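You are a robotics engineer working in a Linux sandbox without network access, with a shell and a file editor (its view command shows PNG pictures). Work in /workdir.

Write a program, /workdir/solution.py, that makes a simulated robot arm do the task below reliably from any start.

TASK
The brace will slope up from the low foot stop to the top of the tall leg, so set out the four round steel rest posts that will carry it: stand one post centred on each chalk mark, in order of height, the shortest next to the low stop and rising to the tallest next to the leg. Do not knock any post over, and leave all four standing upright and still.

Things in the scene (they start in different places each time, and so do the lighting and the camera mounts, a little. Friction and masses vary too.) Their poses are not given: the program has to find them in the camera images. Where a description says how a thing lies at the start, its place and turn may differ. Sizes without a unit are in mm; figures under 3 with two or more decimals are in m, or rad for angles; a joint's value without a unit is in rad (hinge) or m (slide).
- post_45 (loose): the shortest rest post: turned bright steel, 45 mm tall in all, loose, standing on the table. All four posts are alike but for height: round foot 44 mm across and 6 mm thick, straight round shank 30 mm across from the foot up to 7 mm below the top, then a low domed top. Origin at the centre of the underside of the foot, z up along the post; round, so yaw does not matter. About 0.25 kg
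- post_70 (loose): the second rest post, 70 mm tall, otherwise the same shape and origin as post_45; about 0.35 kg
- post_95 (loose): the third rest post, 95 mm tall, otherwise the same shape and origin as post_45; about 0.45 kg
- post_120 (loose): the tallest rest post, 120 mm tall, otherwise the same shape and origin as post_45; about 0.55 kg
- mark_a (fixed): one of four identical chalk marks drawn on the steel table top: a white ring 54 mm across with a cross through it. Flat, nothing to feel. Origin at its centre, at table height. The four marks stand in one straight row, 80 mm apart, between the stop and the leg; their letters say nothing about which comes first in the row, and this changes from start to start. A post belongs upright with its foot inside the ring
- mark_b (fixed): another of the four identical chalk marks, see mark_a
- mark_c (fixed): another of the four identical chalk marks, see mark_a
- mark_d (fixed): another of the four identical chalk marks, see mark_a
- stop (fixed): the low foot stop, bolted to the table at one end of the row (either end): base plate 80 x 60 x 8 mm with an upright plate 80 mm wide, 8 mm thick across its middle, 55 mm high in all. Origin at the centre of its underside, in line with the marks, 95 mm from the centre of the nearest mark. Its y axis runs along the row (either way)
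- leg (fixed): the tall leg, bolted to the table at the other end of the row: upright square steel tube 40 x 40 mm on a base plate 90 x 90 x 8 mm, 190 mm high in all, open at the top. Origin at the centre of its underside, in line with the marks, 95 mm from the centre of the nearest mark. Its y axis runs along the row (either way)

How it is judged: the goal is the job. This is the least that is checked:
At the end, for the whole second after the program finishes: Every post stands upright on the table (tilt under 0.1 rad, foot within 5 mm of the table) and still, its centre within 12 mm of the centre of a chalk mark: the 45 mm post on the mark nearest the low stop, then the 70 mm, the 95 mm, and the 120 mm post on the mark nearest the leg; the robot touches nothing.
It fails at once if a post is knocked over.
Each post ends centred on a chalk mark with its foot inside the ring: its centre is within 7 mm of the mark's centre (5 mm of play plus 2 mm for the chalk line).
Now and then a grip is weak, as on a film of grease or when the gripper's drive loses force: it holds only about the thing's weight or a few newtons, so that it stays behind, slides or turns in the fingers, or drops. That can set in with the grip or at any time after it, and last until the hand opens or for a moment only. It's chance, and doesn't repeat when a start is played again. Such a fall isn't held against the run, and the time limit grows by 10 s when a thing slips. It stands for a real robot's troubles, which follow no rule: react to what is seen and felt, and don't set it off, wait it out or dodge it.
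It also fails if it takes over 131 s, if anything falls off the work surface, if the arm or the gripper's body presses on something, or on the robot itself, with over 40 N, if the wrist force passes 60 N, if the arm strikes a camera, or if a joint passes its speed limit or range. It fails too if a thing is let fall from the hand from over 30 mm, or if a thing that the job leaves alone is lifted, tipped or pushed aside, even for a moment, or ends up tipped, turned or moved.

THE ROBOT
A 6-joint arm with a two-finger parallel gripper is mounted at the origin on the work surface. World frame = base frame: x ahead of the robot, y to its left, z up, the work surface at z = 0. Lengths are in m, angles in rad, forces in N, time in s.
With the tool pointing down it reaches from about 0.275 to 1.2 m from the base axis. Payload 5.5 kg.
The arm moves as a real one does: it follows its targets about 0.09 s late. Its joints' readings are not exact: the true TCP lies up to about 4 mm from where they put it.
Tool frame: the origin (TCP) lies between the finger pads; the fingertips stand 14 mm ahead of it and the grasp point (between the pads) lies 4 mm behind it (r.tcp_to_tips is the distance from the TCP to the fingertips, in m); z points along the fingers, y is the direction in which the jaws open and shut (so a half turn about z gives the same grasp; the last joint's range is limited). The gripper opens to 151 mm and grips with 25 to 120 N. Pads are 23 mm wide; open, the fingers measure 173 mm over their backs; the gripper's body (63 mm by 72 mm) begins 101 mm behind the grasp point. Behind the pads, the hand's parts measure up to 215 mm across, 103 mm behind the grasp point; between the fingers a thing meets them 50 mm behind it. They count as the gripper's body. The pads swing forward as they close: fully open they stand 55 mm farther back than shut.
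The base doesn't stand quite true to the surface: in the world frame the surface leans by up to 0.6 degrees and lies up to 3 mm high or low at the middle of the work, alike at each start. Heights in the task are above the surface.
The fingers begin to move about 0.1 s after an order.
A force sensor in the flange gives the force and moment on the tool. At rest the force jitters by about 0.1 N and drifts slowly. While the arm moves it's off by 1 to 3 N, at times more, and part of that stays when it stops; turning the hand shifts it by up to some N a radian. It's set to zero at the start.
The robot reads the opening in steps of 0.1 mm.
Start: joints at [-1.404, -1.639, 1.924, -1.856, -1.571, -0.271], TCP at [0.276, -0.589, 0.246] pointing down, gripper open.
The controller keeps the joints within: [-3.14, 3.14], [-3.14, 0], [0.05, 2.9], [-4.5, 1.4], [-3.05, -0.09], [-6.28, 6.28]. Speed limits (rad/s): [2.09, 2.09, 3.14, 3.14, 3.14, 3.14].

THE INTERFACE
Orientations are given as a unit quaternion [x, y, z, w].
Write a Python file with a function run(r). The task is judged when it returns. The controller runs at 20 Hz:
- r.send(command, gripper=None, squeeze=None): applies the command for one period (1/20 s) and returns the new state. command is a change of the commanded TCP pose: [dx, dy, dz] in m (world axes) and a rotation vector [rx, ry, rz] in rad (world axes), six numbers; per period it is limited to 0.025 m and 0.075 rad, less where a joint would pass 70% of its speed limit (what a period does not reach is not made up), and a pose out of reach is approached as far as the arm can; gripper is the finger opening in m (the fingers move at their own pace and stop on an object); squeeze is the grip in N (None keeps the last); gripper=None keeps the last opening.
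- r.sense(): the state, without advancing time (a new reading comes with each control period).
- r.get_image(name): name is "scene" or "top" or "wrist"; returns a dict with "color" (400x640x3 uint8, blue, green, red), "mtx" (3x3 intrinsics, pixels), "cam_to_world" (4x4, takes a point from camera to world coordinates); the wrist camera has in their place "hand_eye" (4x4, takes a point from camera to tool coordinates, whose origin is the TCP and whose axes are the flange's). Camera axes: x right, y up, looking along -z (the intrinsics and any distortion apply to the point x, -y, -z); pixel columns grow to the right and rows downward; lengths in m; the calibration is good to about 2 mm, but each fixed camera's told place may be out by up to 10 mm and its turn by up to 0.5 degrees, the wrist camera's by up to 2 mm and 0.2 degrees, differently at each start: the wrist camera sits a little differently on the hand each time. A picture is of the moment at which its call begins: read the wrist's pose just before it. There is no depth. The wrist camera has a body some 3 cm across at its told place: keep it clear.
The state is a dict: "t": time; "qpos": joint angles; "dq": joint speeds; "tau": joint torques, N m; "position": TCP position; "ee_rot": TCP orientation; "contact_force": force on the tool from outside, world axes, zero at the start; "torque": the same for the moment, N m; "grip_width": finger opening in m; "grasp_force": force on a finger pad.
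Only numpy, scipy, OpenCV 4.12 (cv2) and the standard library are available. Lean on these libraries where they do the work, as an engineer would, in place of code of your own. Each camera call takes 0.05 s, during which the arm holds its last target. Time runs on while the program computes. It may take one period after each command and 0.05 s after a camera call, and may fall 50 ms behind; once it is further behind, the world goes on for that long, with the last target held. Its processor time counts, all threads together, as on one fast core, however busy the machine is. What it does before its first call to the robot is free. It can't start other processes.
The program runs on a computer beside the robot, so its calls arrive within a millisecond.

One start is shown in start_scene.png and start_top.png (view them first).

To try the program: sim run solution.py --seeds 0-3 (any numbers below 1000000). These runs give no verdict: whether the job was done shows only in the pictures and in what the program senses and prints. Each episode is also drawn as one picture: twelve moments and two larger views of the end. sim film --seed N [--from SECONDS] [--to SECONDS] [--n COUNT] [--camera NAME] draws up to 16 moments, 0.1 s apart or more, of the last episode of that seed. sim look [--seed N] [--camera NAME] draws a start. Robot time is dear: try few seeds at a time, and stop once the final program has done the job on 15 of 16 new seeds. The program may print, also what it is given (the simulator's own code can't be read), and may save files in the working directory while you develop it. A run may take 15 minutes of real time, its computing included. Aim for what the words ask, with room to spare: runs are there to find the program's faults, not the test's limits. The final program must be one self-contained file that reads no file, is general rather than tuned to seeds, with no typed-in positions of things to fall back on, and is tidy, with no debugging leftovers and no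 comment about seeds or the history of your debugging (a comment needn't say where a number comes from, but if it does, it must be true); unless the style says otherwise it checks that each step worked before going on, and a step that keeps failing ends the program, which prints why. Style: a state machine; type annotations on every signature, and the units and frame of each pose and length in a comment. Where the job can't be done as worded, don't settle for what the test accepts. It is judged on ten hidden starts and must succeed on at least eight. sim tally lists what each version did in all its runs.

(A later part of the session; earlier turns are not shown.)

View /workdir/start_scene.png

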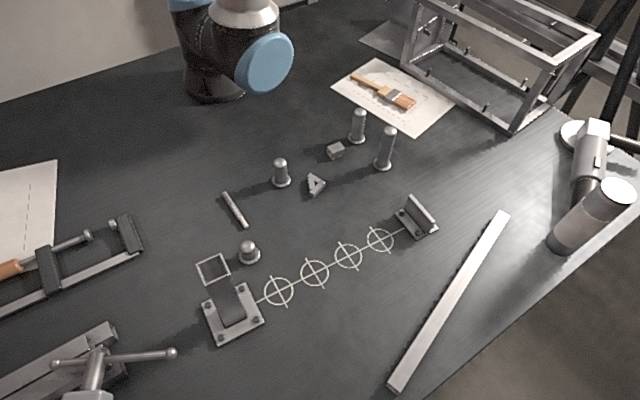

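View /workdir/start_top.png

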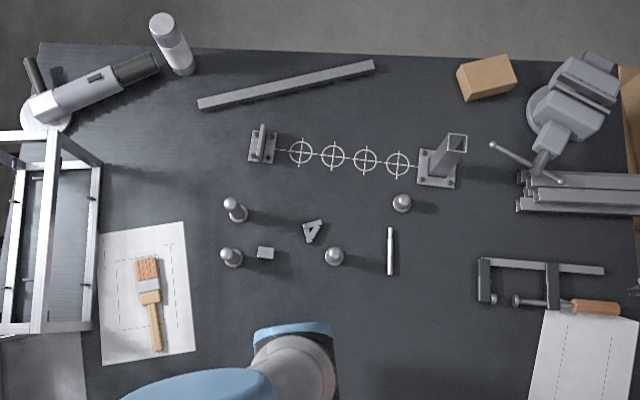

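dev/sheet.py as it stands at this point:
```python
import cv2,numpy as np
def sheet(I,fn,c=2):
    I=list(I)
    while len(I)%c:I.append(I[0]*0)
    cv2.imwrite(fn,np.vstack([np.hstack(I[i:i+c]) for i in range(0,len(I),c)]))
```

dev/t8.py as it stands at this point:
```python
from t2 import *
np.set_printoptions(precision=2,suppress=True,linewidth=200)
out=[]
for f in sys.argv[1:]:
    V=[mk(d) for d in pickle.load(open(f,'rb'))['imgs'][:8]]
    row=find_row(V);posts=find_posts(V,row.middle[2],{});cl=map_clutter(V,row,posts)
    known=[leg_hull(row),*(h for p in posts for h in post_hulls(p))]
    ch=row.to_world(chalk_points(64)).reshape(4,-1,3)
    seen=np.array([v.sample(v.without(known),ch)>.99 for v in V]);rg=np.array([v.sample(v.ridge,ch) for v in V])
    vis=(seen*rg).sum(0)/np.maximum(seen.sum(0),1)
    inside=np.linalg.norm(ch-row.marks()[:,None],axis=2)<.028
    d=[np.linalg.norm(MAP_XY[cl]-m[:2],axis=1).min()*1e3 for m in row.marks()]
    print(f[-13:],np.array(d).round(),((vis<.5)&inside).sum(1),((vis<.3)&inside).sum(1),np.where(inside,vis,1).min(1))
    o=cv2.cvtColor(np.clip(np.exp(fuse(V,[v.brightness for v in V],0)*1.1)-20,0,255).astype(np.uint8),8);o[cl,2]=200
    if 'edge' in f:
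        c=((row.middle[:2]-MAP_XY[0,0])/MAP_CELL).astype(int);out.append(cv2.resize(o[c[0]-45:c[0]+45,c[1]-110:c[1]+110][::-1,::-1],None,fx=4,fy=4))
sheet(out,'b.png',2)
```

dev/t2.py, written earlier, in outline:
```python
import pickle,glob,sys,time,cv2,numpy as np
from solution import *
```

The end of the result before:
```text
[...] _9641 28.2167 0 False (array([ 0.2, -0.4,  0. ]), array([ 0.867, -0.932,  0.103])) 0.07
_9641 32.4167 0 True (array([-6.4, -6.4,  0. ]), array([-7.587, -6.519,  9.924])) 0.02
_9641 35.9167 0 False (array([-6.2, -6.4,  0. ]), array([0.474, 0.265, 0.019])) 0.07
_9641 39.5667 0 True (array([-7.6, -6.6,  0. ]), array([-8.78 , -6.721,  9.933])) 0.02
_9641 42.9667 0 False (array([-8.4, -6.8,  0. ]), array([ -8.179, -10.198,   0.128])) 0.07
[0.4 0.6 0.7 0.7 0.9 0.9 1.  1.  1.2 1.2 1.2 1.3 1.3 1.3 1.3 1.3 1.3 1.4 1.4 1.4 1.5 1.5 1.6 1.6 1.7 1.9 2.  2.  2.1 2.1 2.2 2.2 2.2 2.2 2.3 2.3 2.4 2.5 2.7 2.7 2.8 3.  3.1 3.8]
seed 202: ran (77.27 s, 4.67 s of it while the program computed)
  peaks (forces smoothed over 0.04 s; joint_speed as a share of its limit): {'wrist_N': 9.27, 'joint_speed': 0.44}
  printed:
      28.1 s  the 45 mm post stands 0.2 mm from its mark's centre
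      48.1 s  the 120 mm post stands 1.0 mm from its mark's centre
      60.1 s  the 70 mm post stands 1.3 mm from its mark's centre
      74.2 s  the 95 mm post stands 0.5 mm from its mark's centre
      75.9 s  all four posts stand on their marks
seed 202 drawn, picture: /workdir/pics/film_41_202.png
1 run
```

```bash
cd /workdir; sim run solution.py --seeds 300-307 > f1.txt; sim run solution.py --seeds 308-315 > f2.txt; cat f1.txt f2.txt | grep -v drawn | sed 's/(forces smoothed.*limit)//; s/ from its mark.s centre//' | grep -v printed
cat > dev/cmp.py <<'E'
import sys,subprocess,cv2,numpy as np,glob,os
sys.path.insert(0,'dev');from sheet import *
I=[];W=[]
for s in sys.argv[1:]:
    f=subprocess.run(['sim','film','--seed',s,'--n','2','--camera','scene'],capture_output=True,text=True).stdout.split()[-1]
    im=cv2.imread(f);a,b=[cv2.cvtColor(x,6) for x in (im[:,:600],im[:,600:])]
    o=cv2.merge([b,b,a])[60:400];cv2.putText(o,s,(5,25),0,.8,(0,255,255),2);I.append(o)
    w=cv2.imread(max(glob.glob(f'pics/film_*_{s}.png'),key=os.path.getmtime))[675:,:600][120:250,100:520];w=cv2.resize(w,None,fx=1.5,fy=1.5,interpolation=2);cv2.putText(w,s,(5,25),0,.8,(0,255,255),2);W.append(w)
sheet(I[:9],'a.png',3);sheet(W,'c.png',3)
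if I[9:]:sheet(I[9:],'b.png',3)
E
python3 dev/cmp.py $(seq 300 315)
```

View /workdir/c.png

View /workdir/a.png

View /workdir/b.png

```text
seed 300: ran (67.19 s, 4.39 s of it while the program computed)
  peaks : {'wrist_N': 9.3, 'joint_speed': 0.44}
      30.1 s  the 70 mm post stands 1.3 mm
      41.2 s  the 45 mm post stands 1.0 mm
      52.6 s  the 95 mm post stands 0.7 mm
      64.0 s  the 120 mm post stands 1.4 mm
      65.8 s  all four posts stand on their marks
seed 301: ran (86.88 s, 4.53 s of it while the program computed)
  peaks : {'wrist_N': 9.36, 'joint_speed': 0.44}
      30.3 s  the 45 mm post stands 1.3 mm
      44.2 s  the 120 mm post stands 0.6 mm
      51.1 s  the 70 mm post slipped or snagged on the way
      67.7 s  the 70 mm post stands 0.8 mm
      83.8 s  the 95 mm post stands 0.5 mm
      85.5 s  all four posts stand on their marks
seed 302: ran (76.73 s, 4.53 s of it while the program computed)
  peaks : {'wrist_N': 9.78, 'joint_speed': 0.45}
      27.6 s  the 45 mm post stands 1.6 mm
      43.6 s  the 95 mm post stands 1.6 mm
      59.4 s  the 70 mm post stands 0.5 mm
      73.5 s  the 120 mm post stands 0.5 mm
      75.4 s  all four posts stand on their marks
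seed 303: ran (59.47 s, 1.97 s of it while the program computed)
  peaks : {'wrist_N': 9.24, 'joint_speed': 0.44}
      30.8 s  the 45 mm post stands 0.5 mm
      44.3 s  the 70 mm post stands 0.7 mm
      56.5 s  the 95 mm post stands 1.2 mm
      58.1 s  the 120 mm post was not set out: a loose thing, which is to be left alone, lies on its mark
      58.1 s  giving up: the job is not done
seed 304: ran (75.48 s, 4.58 s of it while the program computed)
  peaks : {'wrist_N': 9.51, 'joint_speed': 0.44}
      35.0 s  the 45 mm post stands 1.1 mm
      48.5 s  the 70 mm post stands 0.8 mm
      61.1 s  the 95 mm post stands 0.7 mm
      72.2 s  the 120 mm post stands 0.8 mm
      74.1 s  all four posts stand on their marks
seed 305: ran (88.73 s, 4.72 s of it while the program computed)
  peaks : {'wrist_N': 9.23, 'joint_speed': 0.44}
      20.4 s  the grip does not hold the 45 mm post
      37.9 s  the 45 mm post stands 0.6 mm
      50.0 s  the 70 mm post stands 0.1 mm
      66.5 s  the 95 mm post stands 0.4 mm
      85.5 s  the 120 mm post stands 0.8 mm
      87.4 s  all four posts stand on their marks
seed 306: ran (86.13 s, 4.68 s of it while the program computed)
  peaks : {'wrist_N': 10.36, 'joint_speed': 0.44}
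      26.7 s  the 70 mm post stands 0.8 mm
      43.6 s  the 45 mm post stands 1.4 mm
      65.8 s  the 120 mm post stands 1.1 mm
      83.1 s  the 95 mm post stands 1.1 mm
      84.8 s  all four posts stand on their marks
seed 307: ran (82.04 s, 4.49 s of it while the program computed)
  peaks : {'wrist_N': 9.85, 'joint_speed': 0.44}
      29.3 s  the 45 mm post stands 0.9 mm
      41.9 s  the 70 mm post stands 0.5 mm
      59.9 s  the 120 mm post stands 0.9 mm
      79.0 s  the 95 mm post stands 1.0 mm
      80.7 s  all four posts stand on their marks
8 run
seed 308: ran (87.56 s, 4.41 s of it while the program computed)
  peaks : {'wrist_N': 9.13, 'joint_speed': 0.44}
      30.8 s  the 120 mm post stands 0.9 mm
      53.3 s  the 45 mm post stands 0.2 mm
      71.5 s  the 70 mm post stands 0.6 mm
      84.3 s  the 95 mm post stands 0.7 mm
      86.2 s  all four posts stand on their marks
seed 309: ran (77.09 s, 4.79 s of it while the program computed)
  peaks : {'wrist_N': 9.65, 'joint_speed': 0.44}
      27.5 s  the 45 mm post stands 1.0 mm
      38.3 s  the 120 mm post stands 0.9 mm
      52.1 s  the 95 mm post stands 0.7 mm
      73.1 s  the 70 mm post stands 0.6 mm
      75.7 s  all four posts stand on their marks
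seed 310: ran (83.74 s, 4.59 s of it while the program computed)
  peaks : {'wrist_N': 9.75, 'joint_speed': 0.44}
      19.6 s  the grip does not hold the 120 mm post
      34.5 s  the 120 mm post stands 0.6 mm
      46.9 s  the 45 mm post stands 1.0 mm
      62.6 s  the 70 mm post stands 1.3 mm
      80.7 s  the 95 mm post stands 0.2 mm
      82.4 s  all four posts stand on their marks
seed 311: ran (81.26 s, 4.76 s of it while the program computed)
  peaks : {'wrist_N': 9.63, 'joint_speed': 0.44}
      34.3 s  the 70 mm post stands 1.0 mm
      49.2 s  the 120 mm post stands 0.6 mm
      64.7 s  the 45 mm post stands 0.6 mm
      78.3 s  the 95 mm post stands 0.5 mm
      79.9 s  all four posts stand on their marks
seed 312: ran (92.71 s, 4.81 s of it while the program computed)
  peaks : {'wrist_N': 9.54, 'joint_speed': 0.49}
      20.9 s  the 70 mm post slipped or snagged on the way
      34.0 s  the 70 mm post stands 0.7 mm
      45.8 s  the 120 mm post stands 1.1 mm
      53.0 s  the 45 mm post slipped or snagged on the way
      71.0 s  the 45 mm post stands 0.8 mm
      89.3 s  the 95 mm post stands 0.2 mm
      91.4 s  all four posts stand on their marks
seed 313: ran (83.47 s, 4.37 s of it while the program computed)
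  peaks : {'wrist_N': 9.73, 'joint_speed': 0.46}
      28.5 s  the 45 mm post stands 0.4 mm
      44.0 s  the 70 mm post stands 0.3 mm
      62.7 s  the 120 mm post stands 0.8 mm
      80.2 s  the 95 mm post stands 0.6 mm
      82.1 s  all four posts stand on their marks
seed 314: ran (76.71 s, 4.71 s of it while the program computed)
  peaks : {'wrist_N': 9.99, 'joint_speed': 0.51}
      28.1 s  the 45 mm post stands 1.3 mm
      46.9 s  the 70 mm post stands 1.0 mm
      61.2 s  the 120 mm post stands 1.0 mm
      73.7 s  the 95 mm post stands 1.0 mm
      75.4 s  all four posts stand on their marks
seed 315: ran (74.68 s, 4.68 s of it while the program computed)
  peaks : {'wrist_N': 10.66, 'joint_speed': 0.44}
      28.4 s  the 45 mm post stands 0.4 mm
      42.5 s  the 120 mm post stands 1.1 mm
      54.5 s  the 95 mm post stands 0.7 mm
      70.8 s  the 70 mm post stands 0.3 mm
      73.3 s  all four posts stand on their marks
8 run
```

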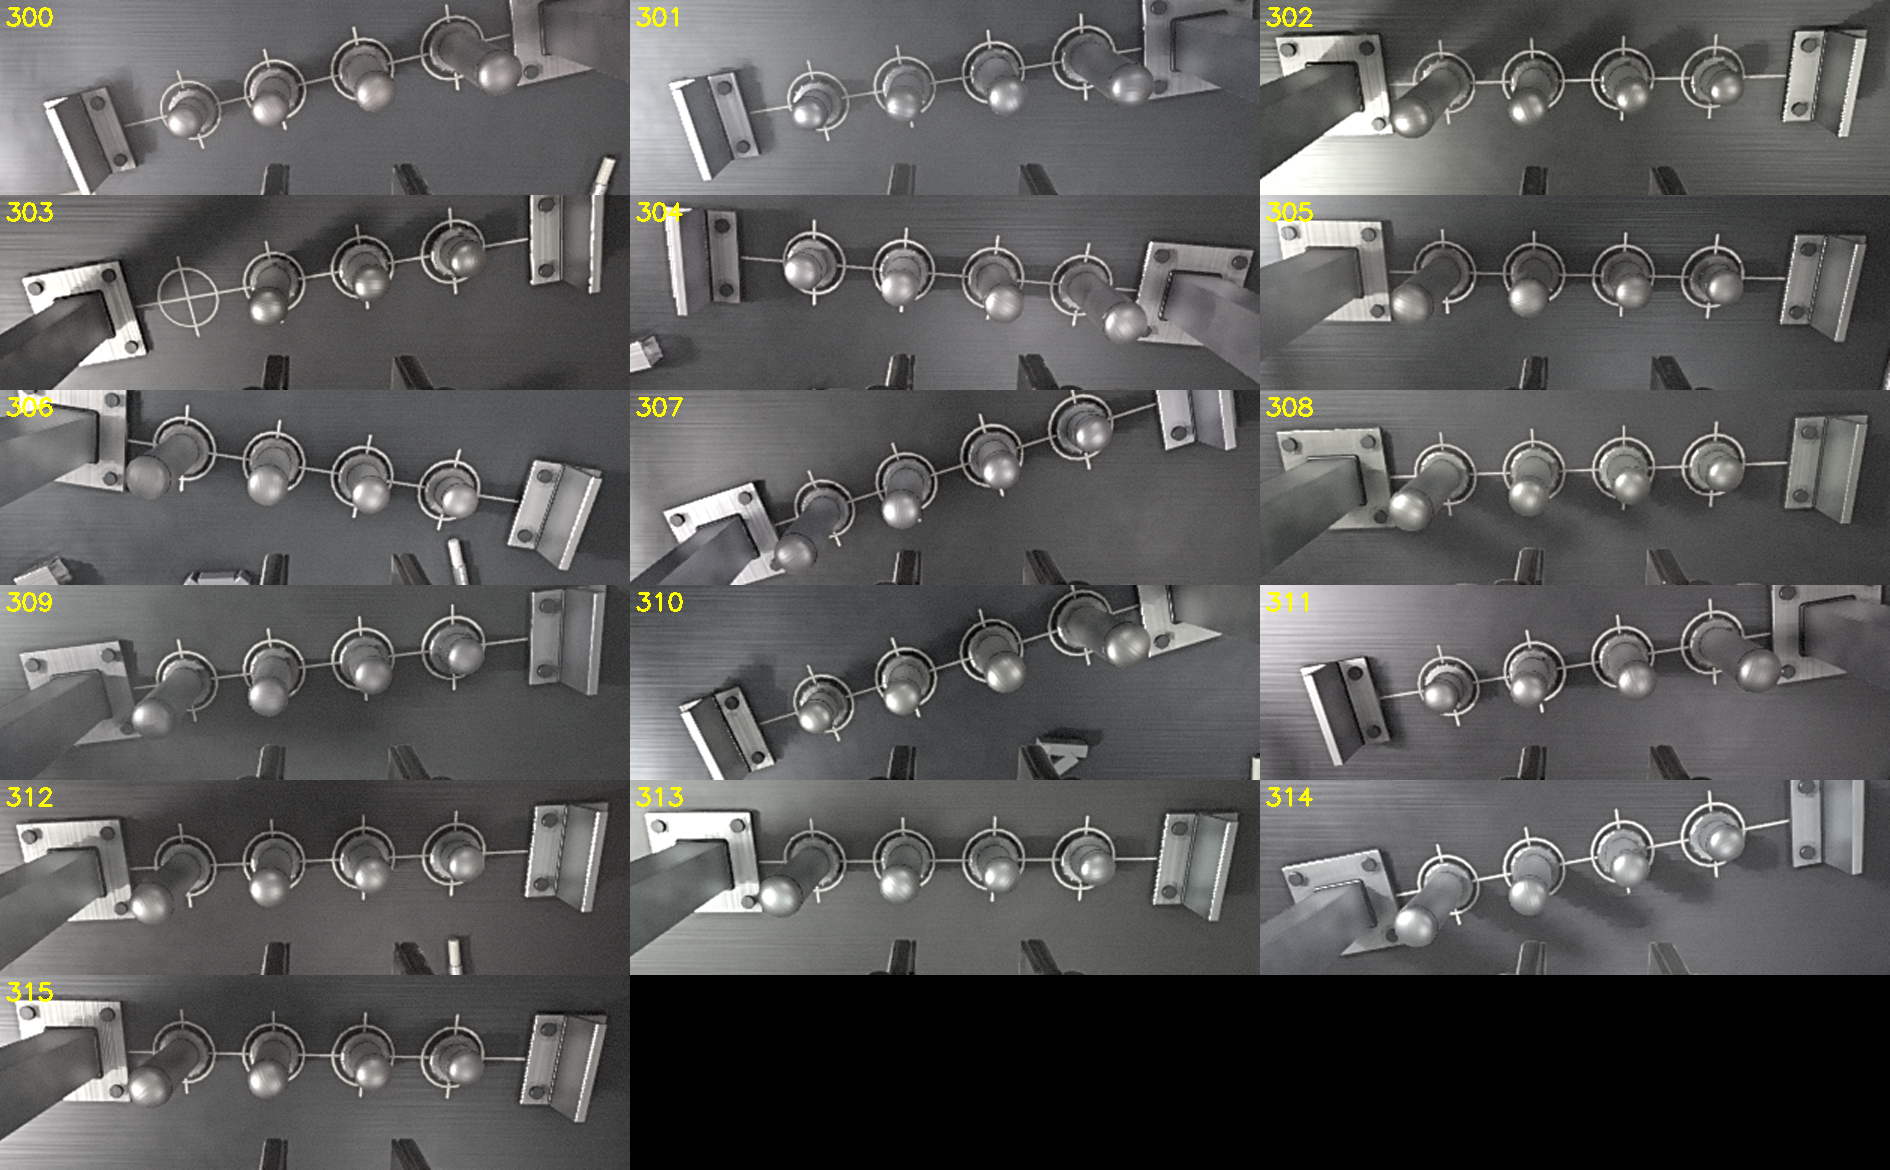

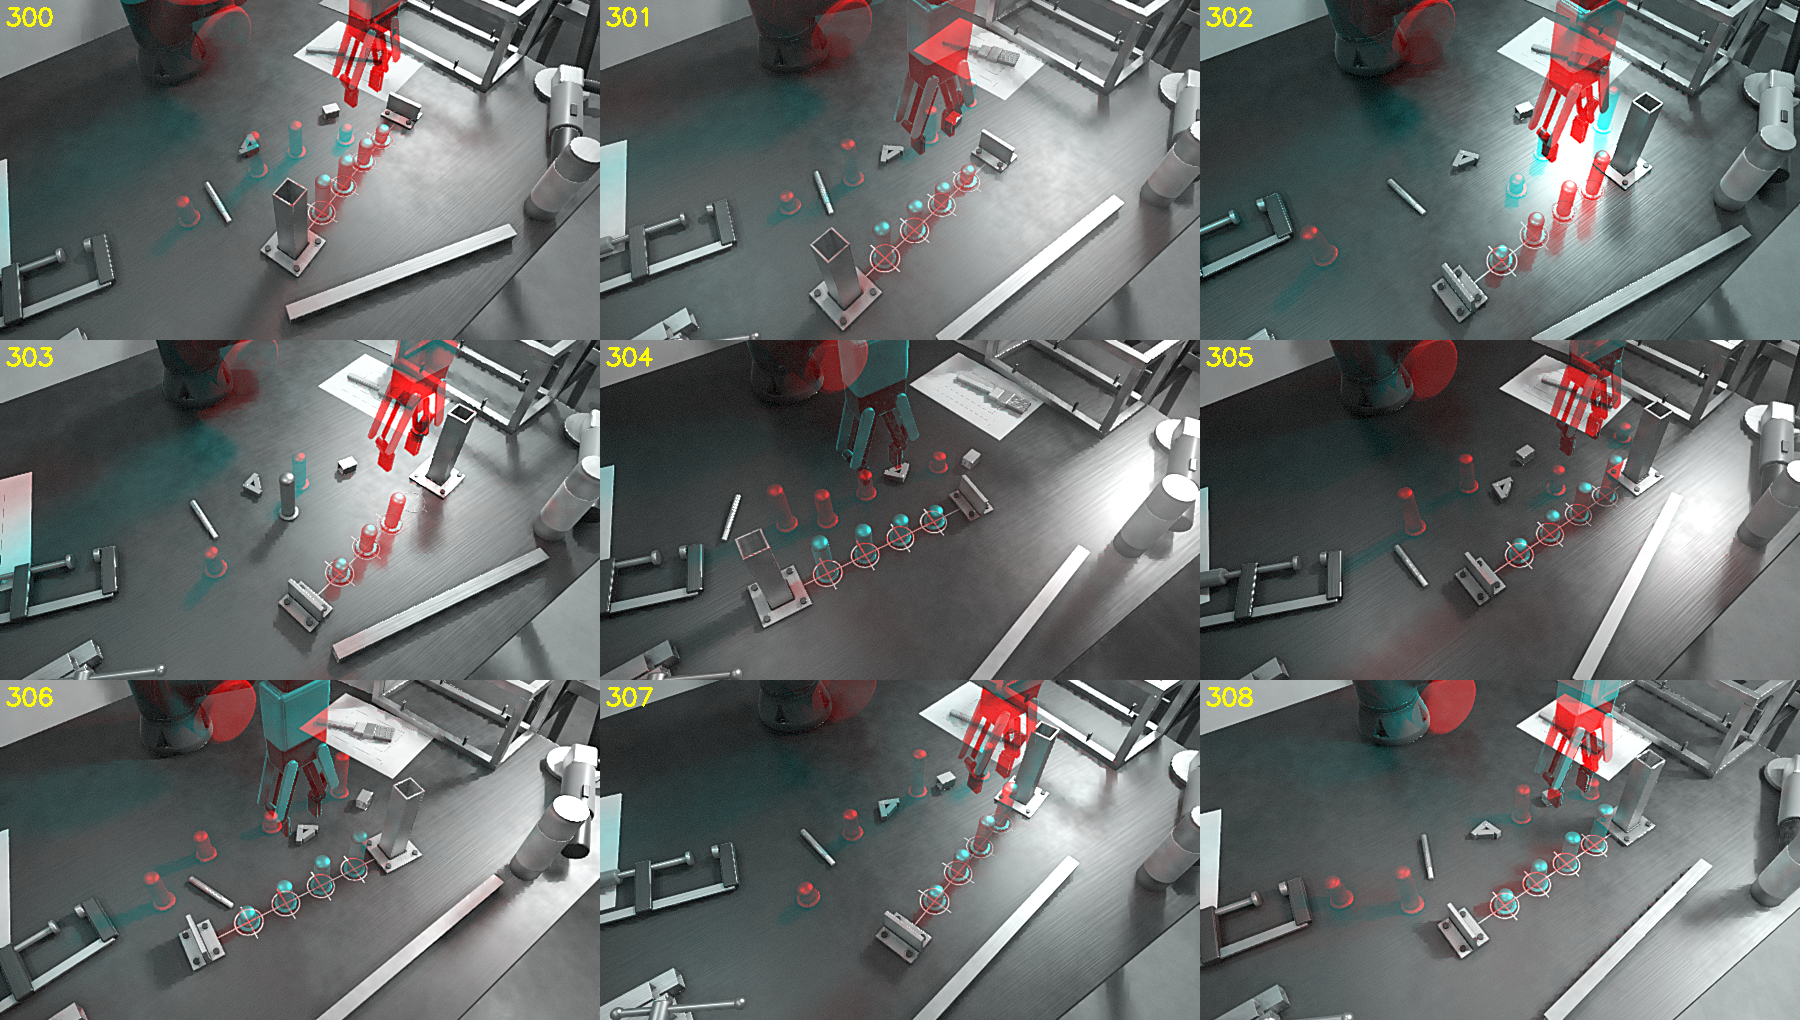

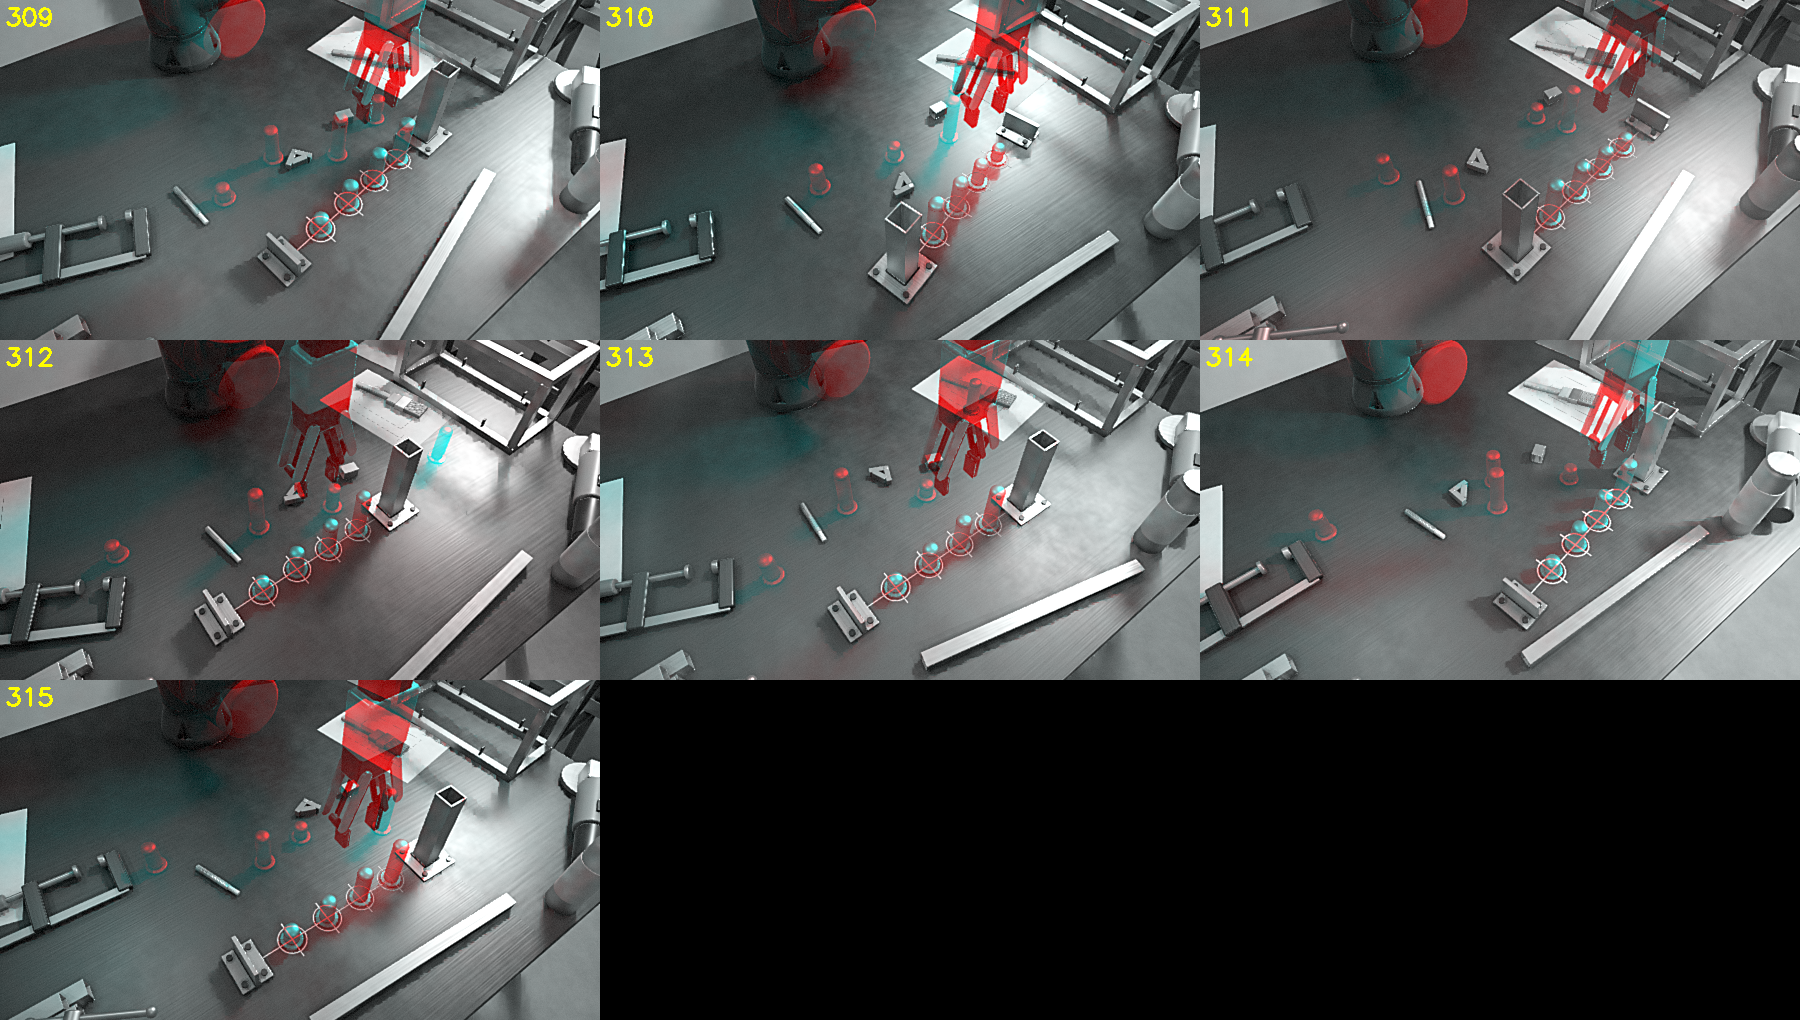

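```bash
cd /workdir; cp solution.py dev/v_15of16.py; (cat solution.py; cat <<'E'

def run(r):
    j=Job(r)
    for p in SURVEY_POINTS:
        j.arm.step(j.arm.target,OPEN);j.go_over(p,0.);j.arm.look()
E
cat dev/wrap.py) > dev/svy.py; s=303; sim run dev/svy.py --seeds $s > o.txt; k=$(grep -o "log .*" o.txt | cut -c5-); mv data/run_$k.pkl data/edge_$s.pkl; python3 dev/t8.py data/edge_303.pkl; python3 - <<'E'
import sys;sys.path.insert(0,'dev')
from t2 import *
L=pickle.load(open('data/edge_303.pkl','rb'))['imgs'];V=[mk(d) for d in L];row=find_row(V);I=[]
for d,v in zip(L,V):
    c=v.project(row.marks()[3]);I.append(cv2.warpAffine(d['color'],np.array([[3.5,0,220-3.5*c[0]],[0,3.5,150-3.5*c[1]]]),(440,300),flags=2))
b=cv2.imread('b.png')[:,:880];cv2.imwrite('a.png',np.vstack([np.hstack(I[4:]),np.hstack([b,b*0])]))
E
```

View /workdir/a.png

```text
/edge_303.pkl [60. 88. 87. 13.] [0 0 0 2] [0 0 0 1] [0.62 0.77 0.57 0.24]
```

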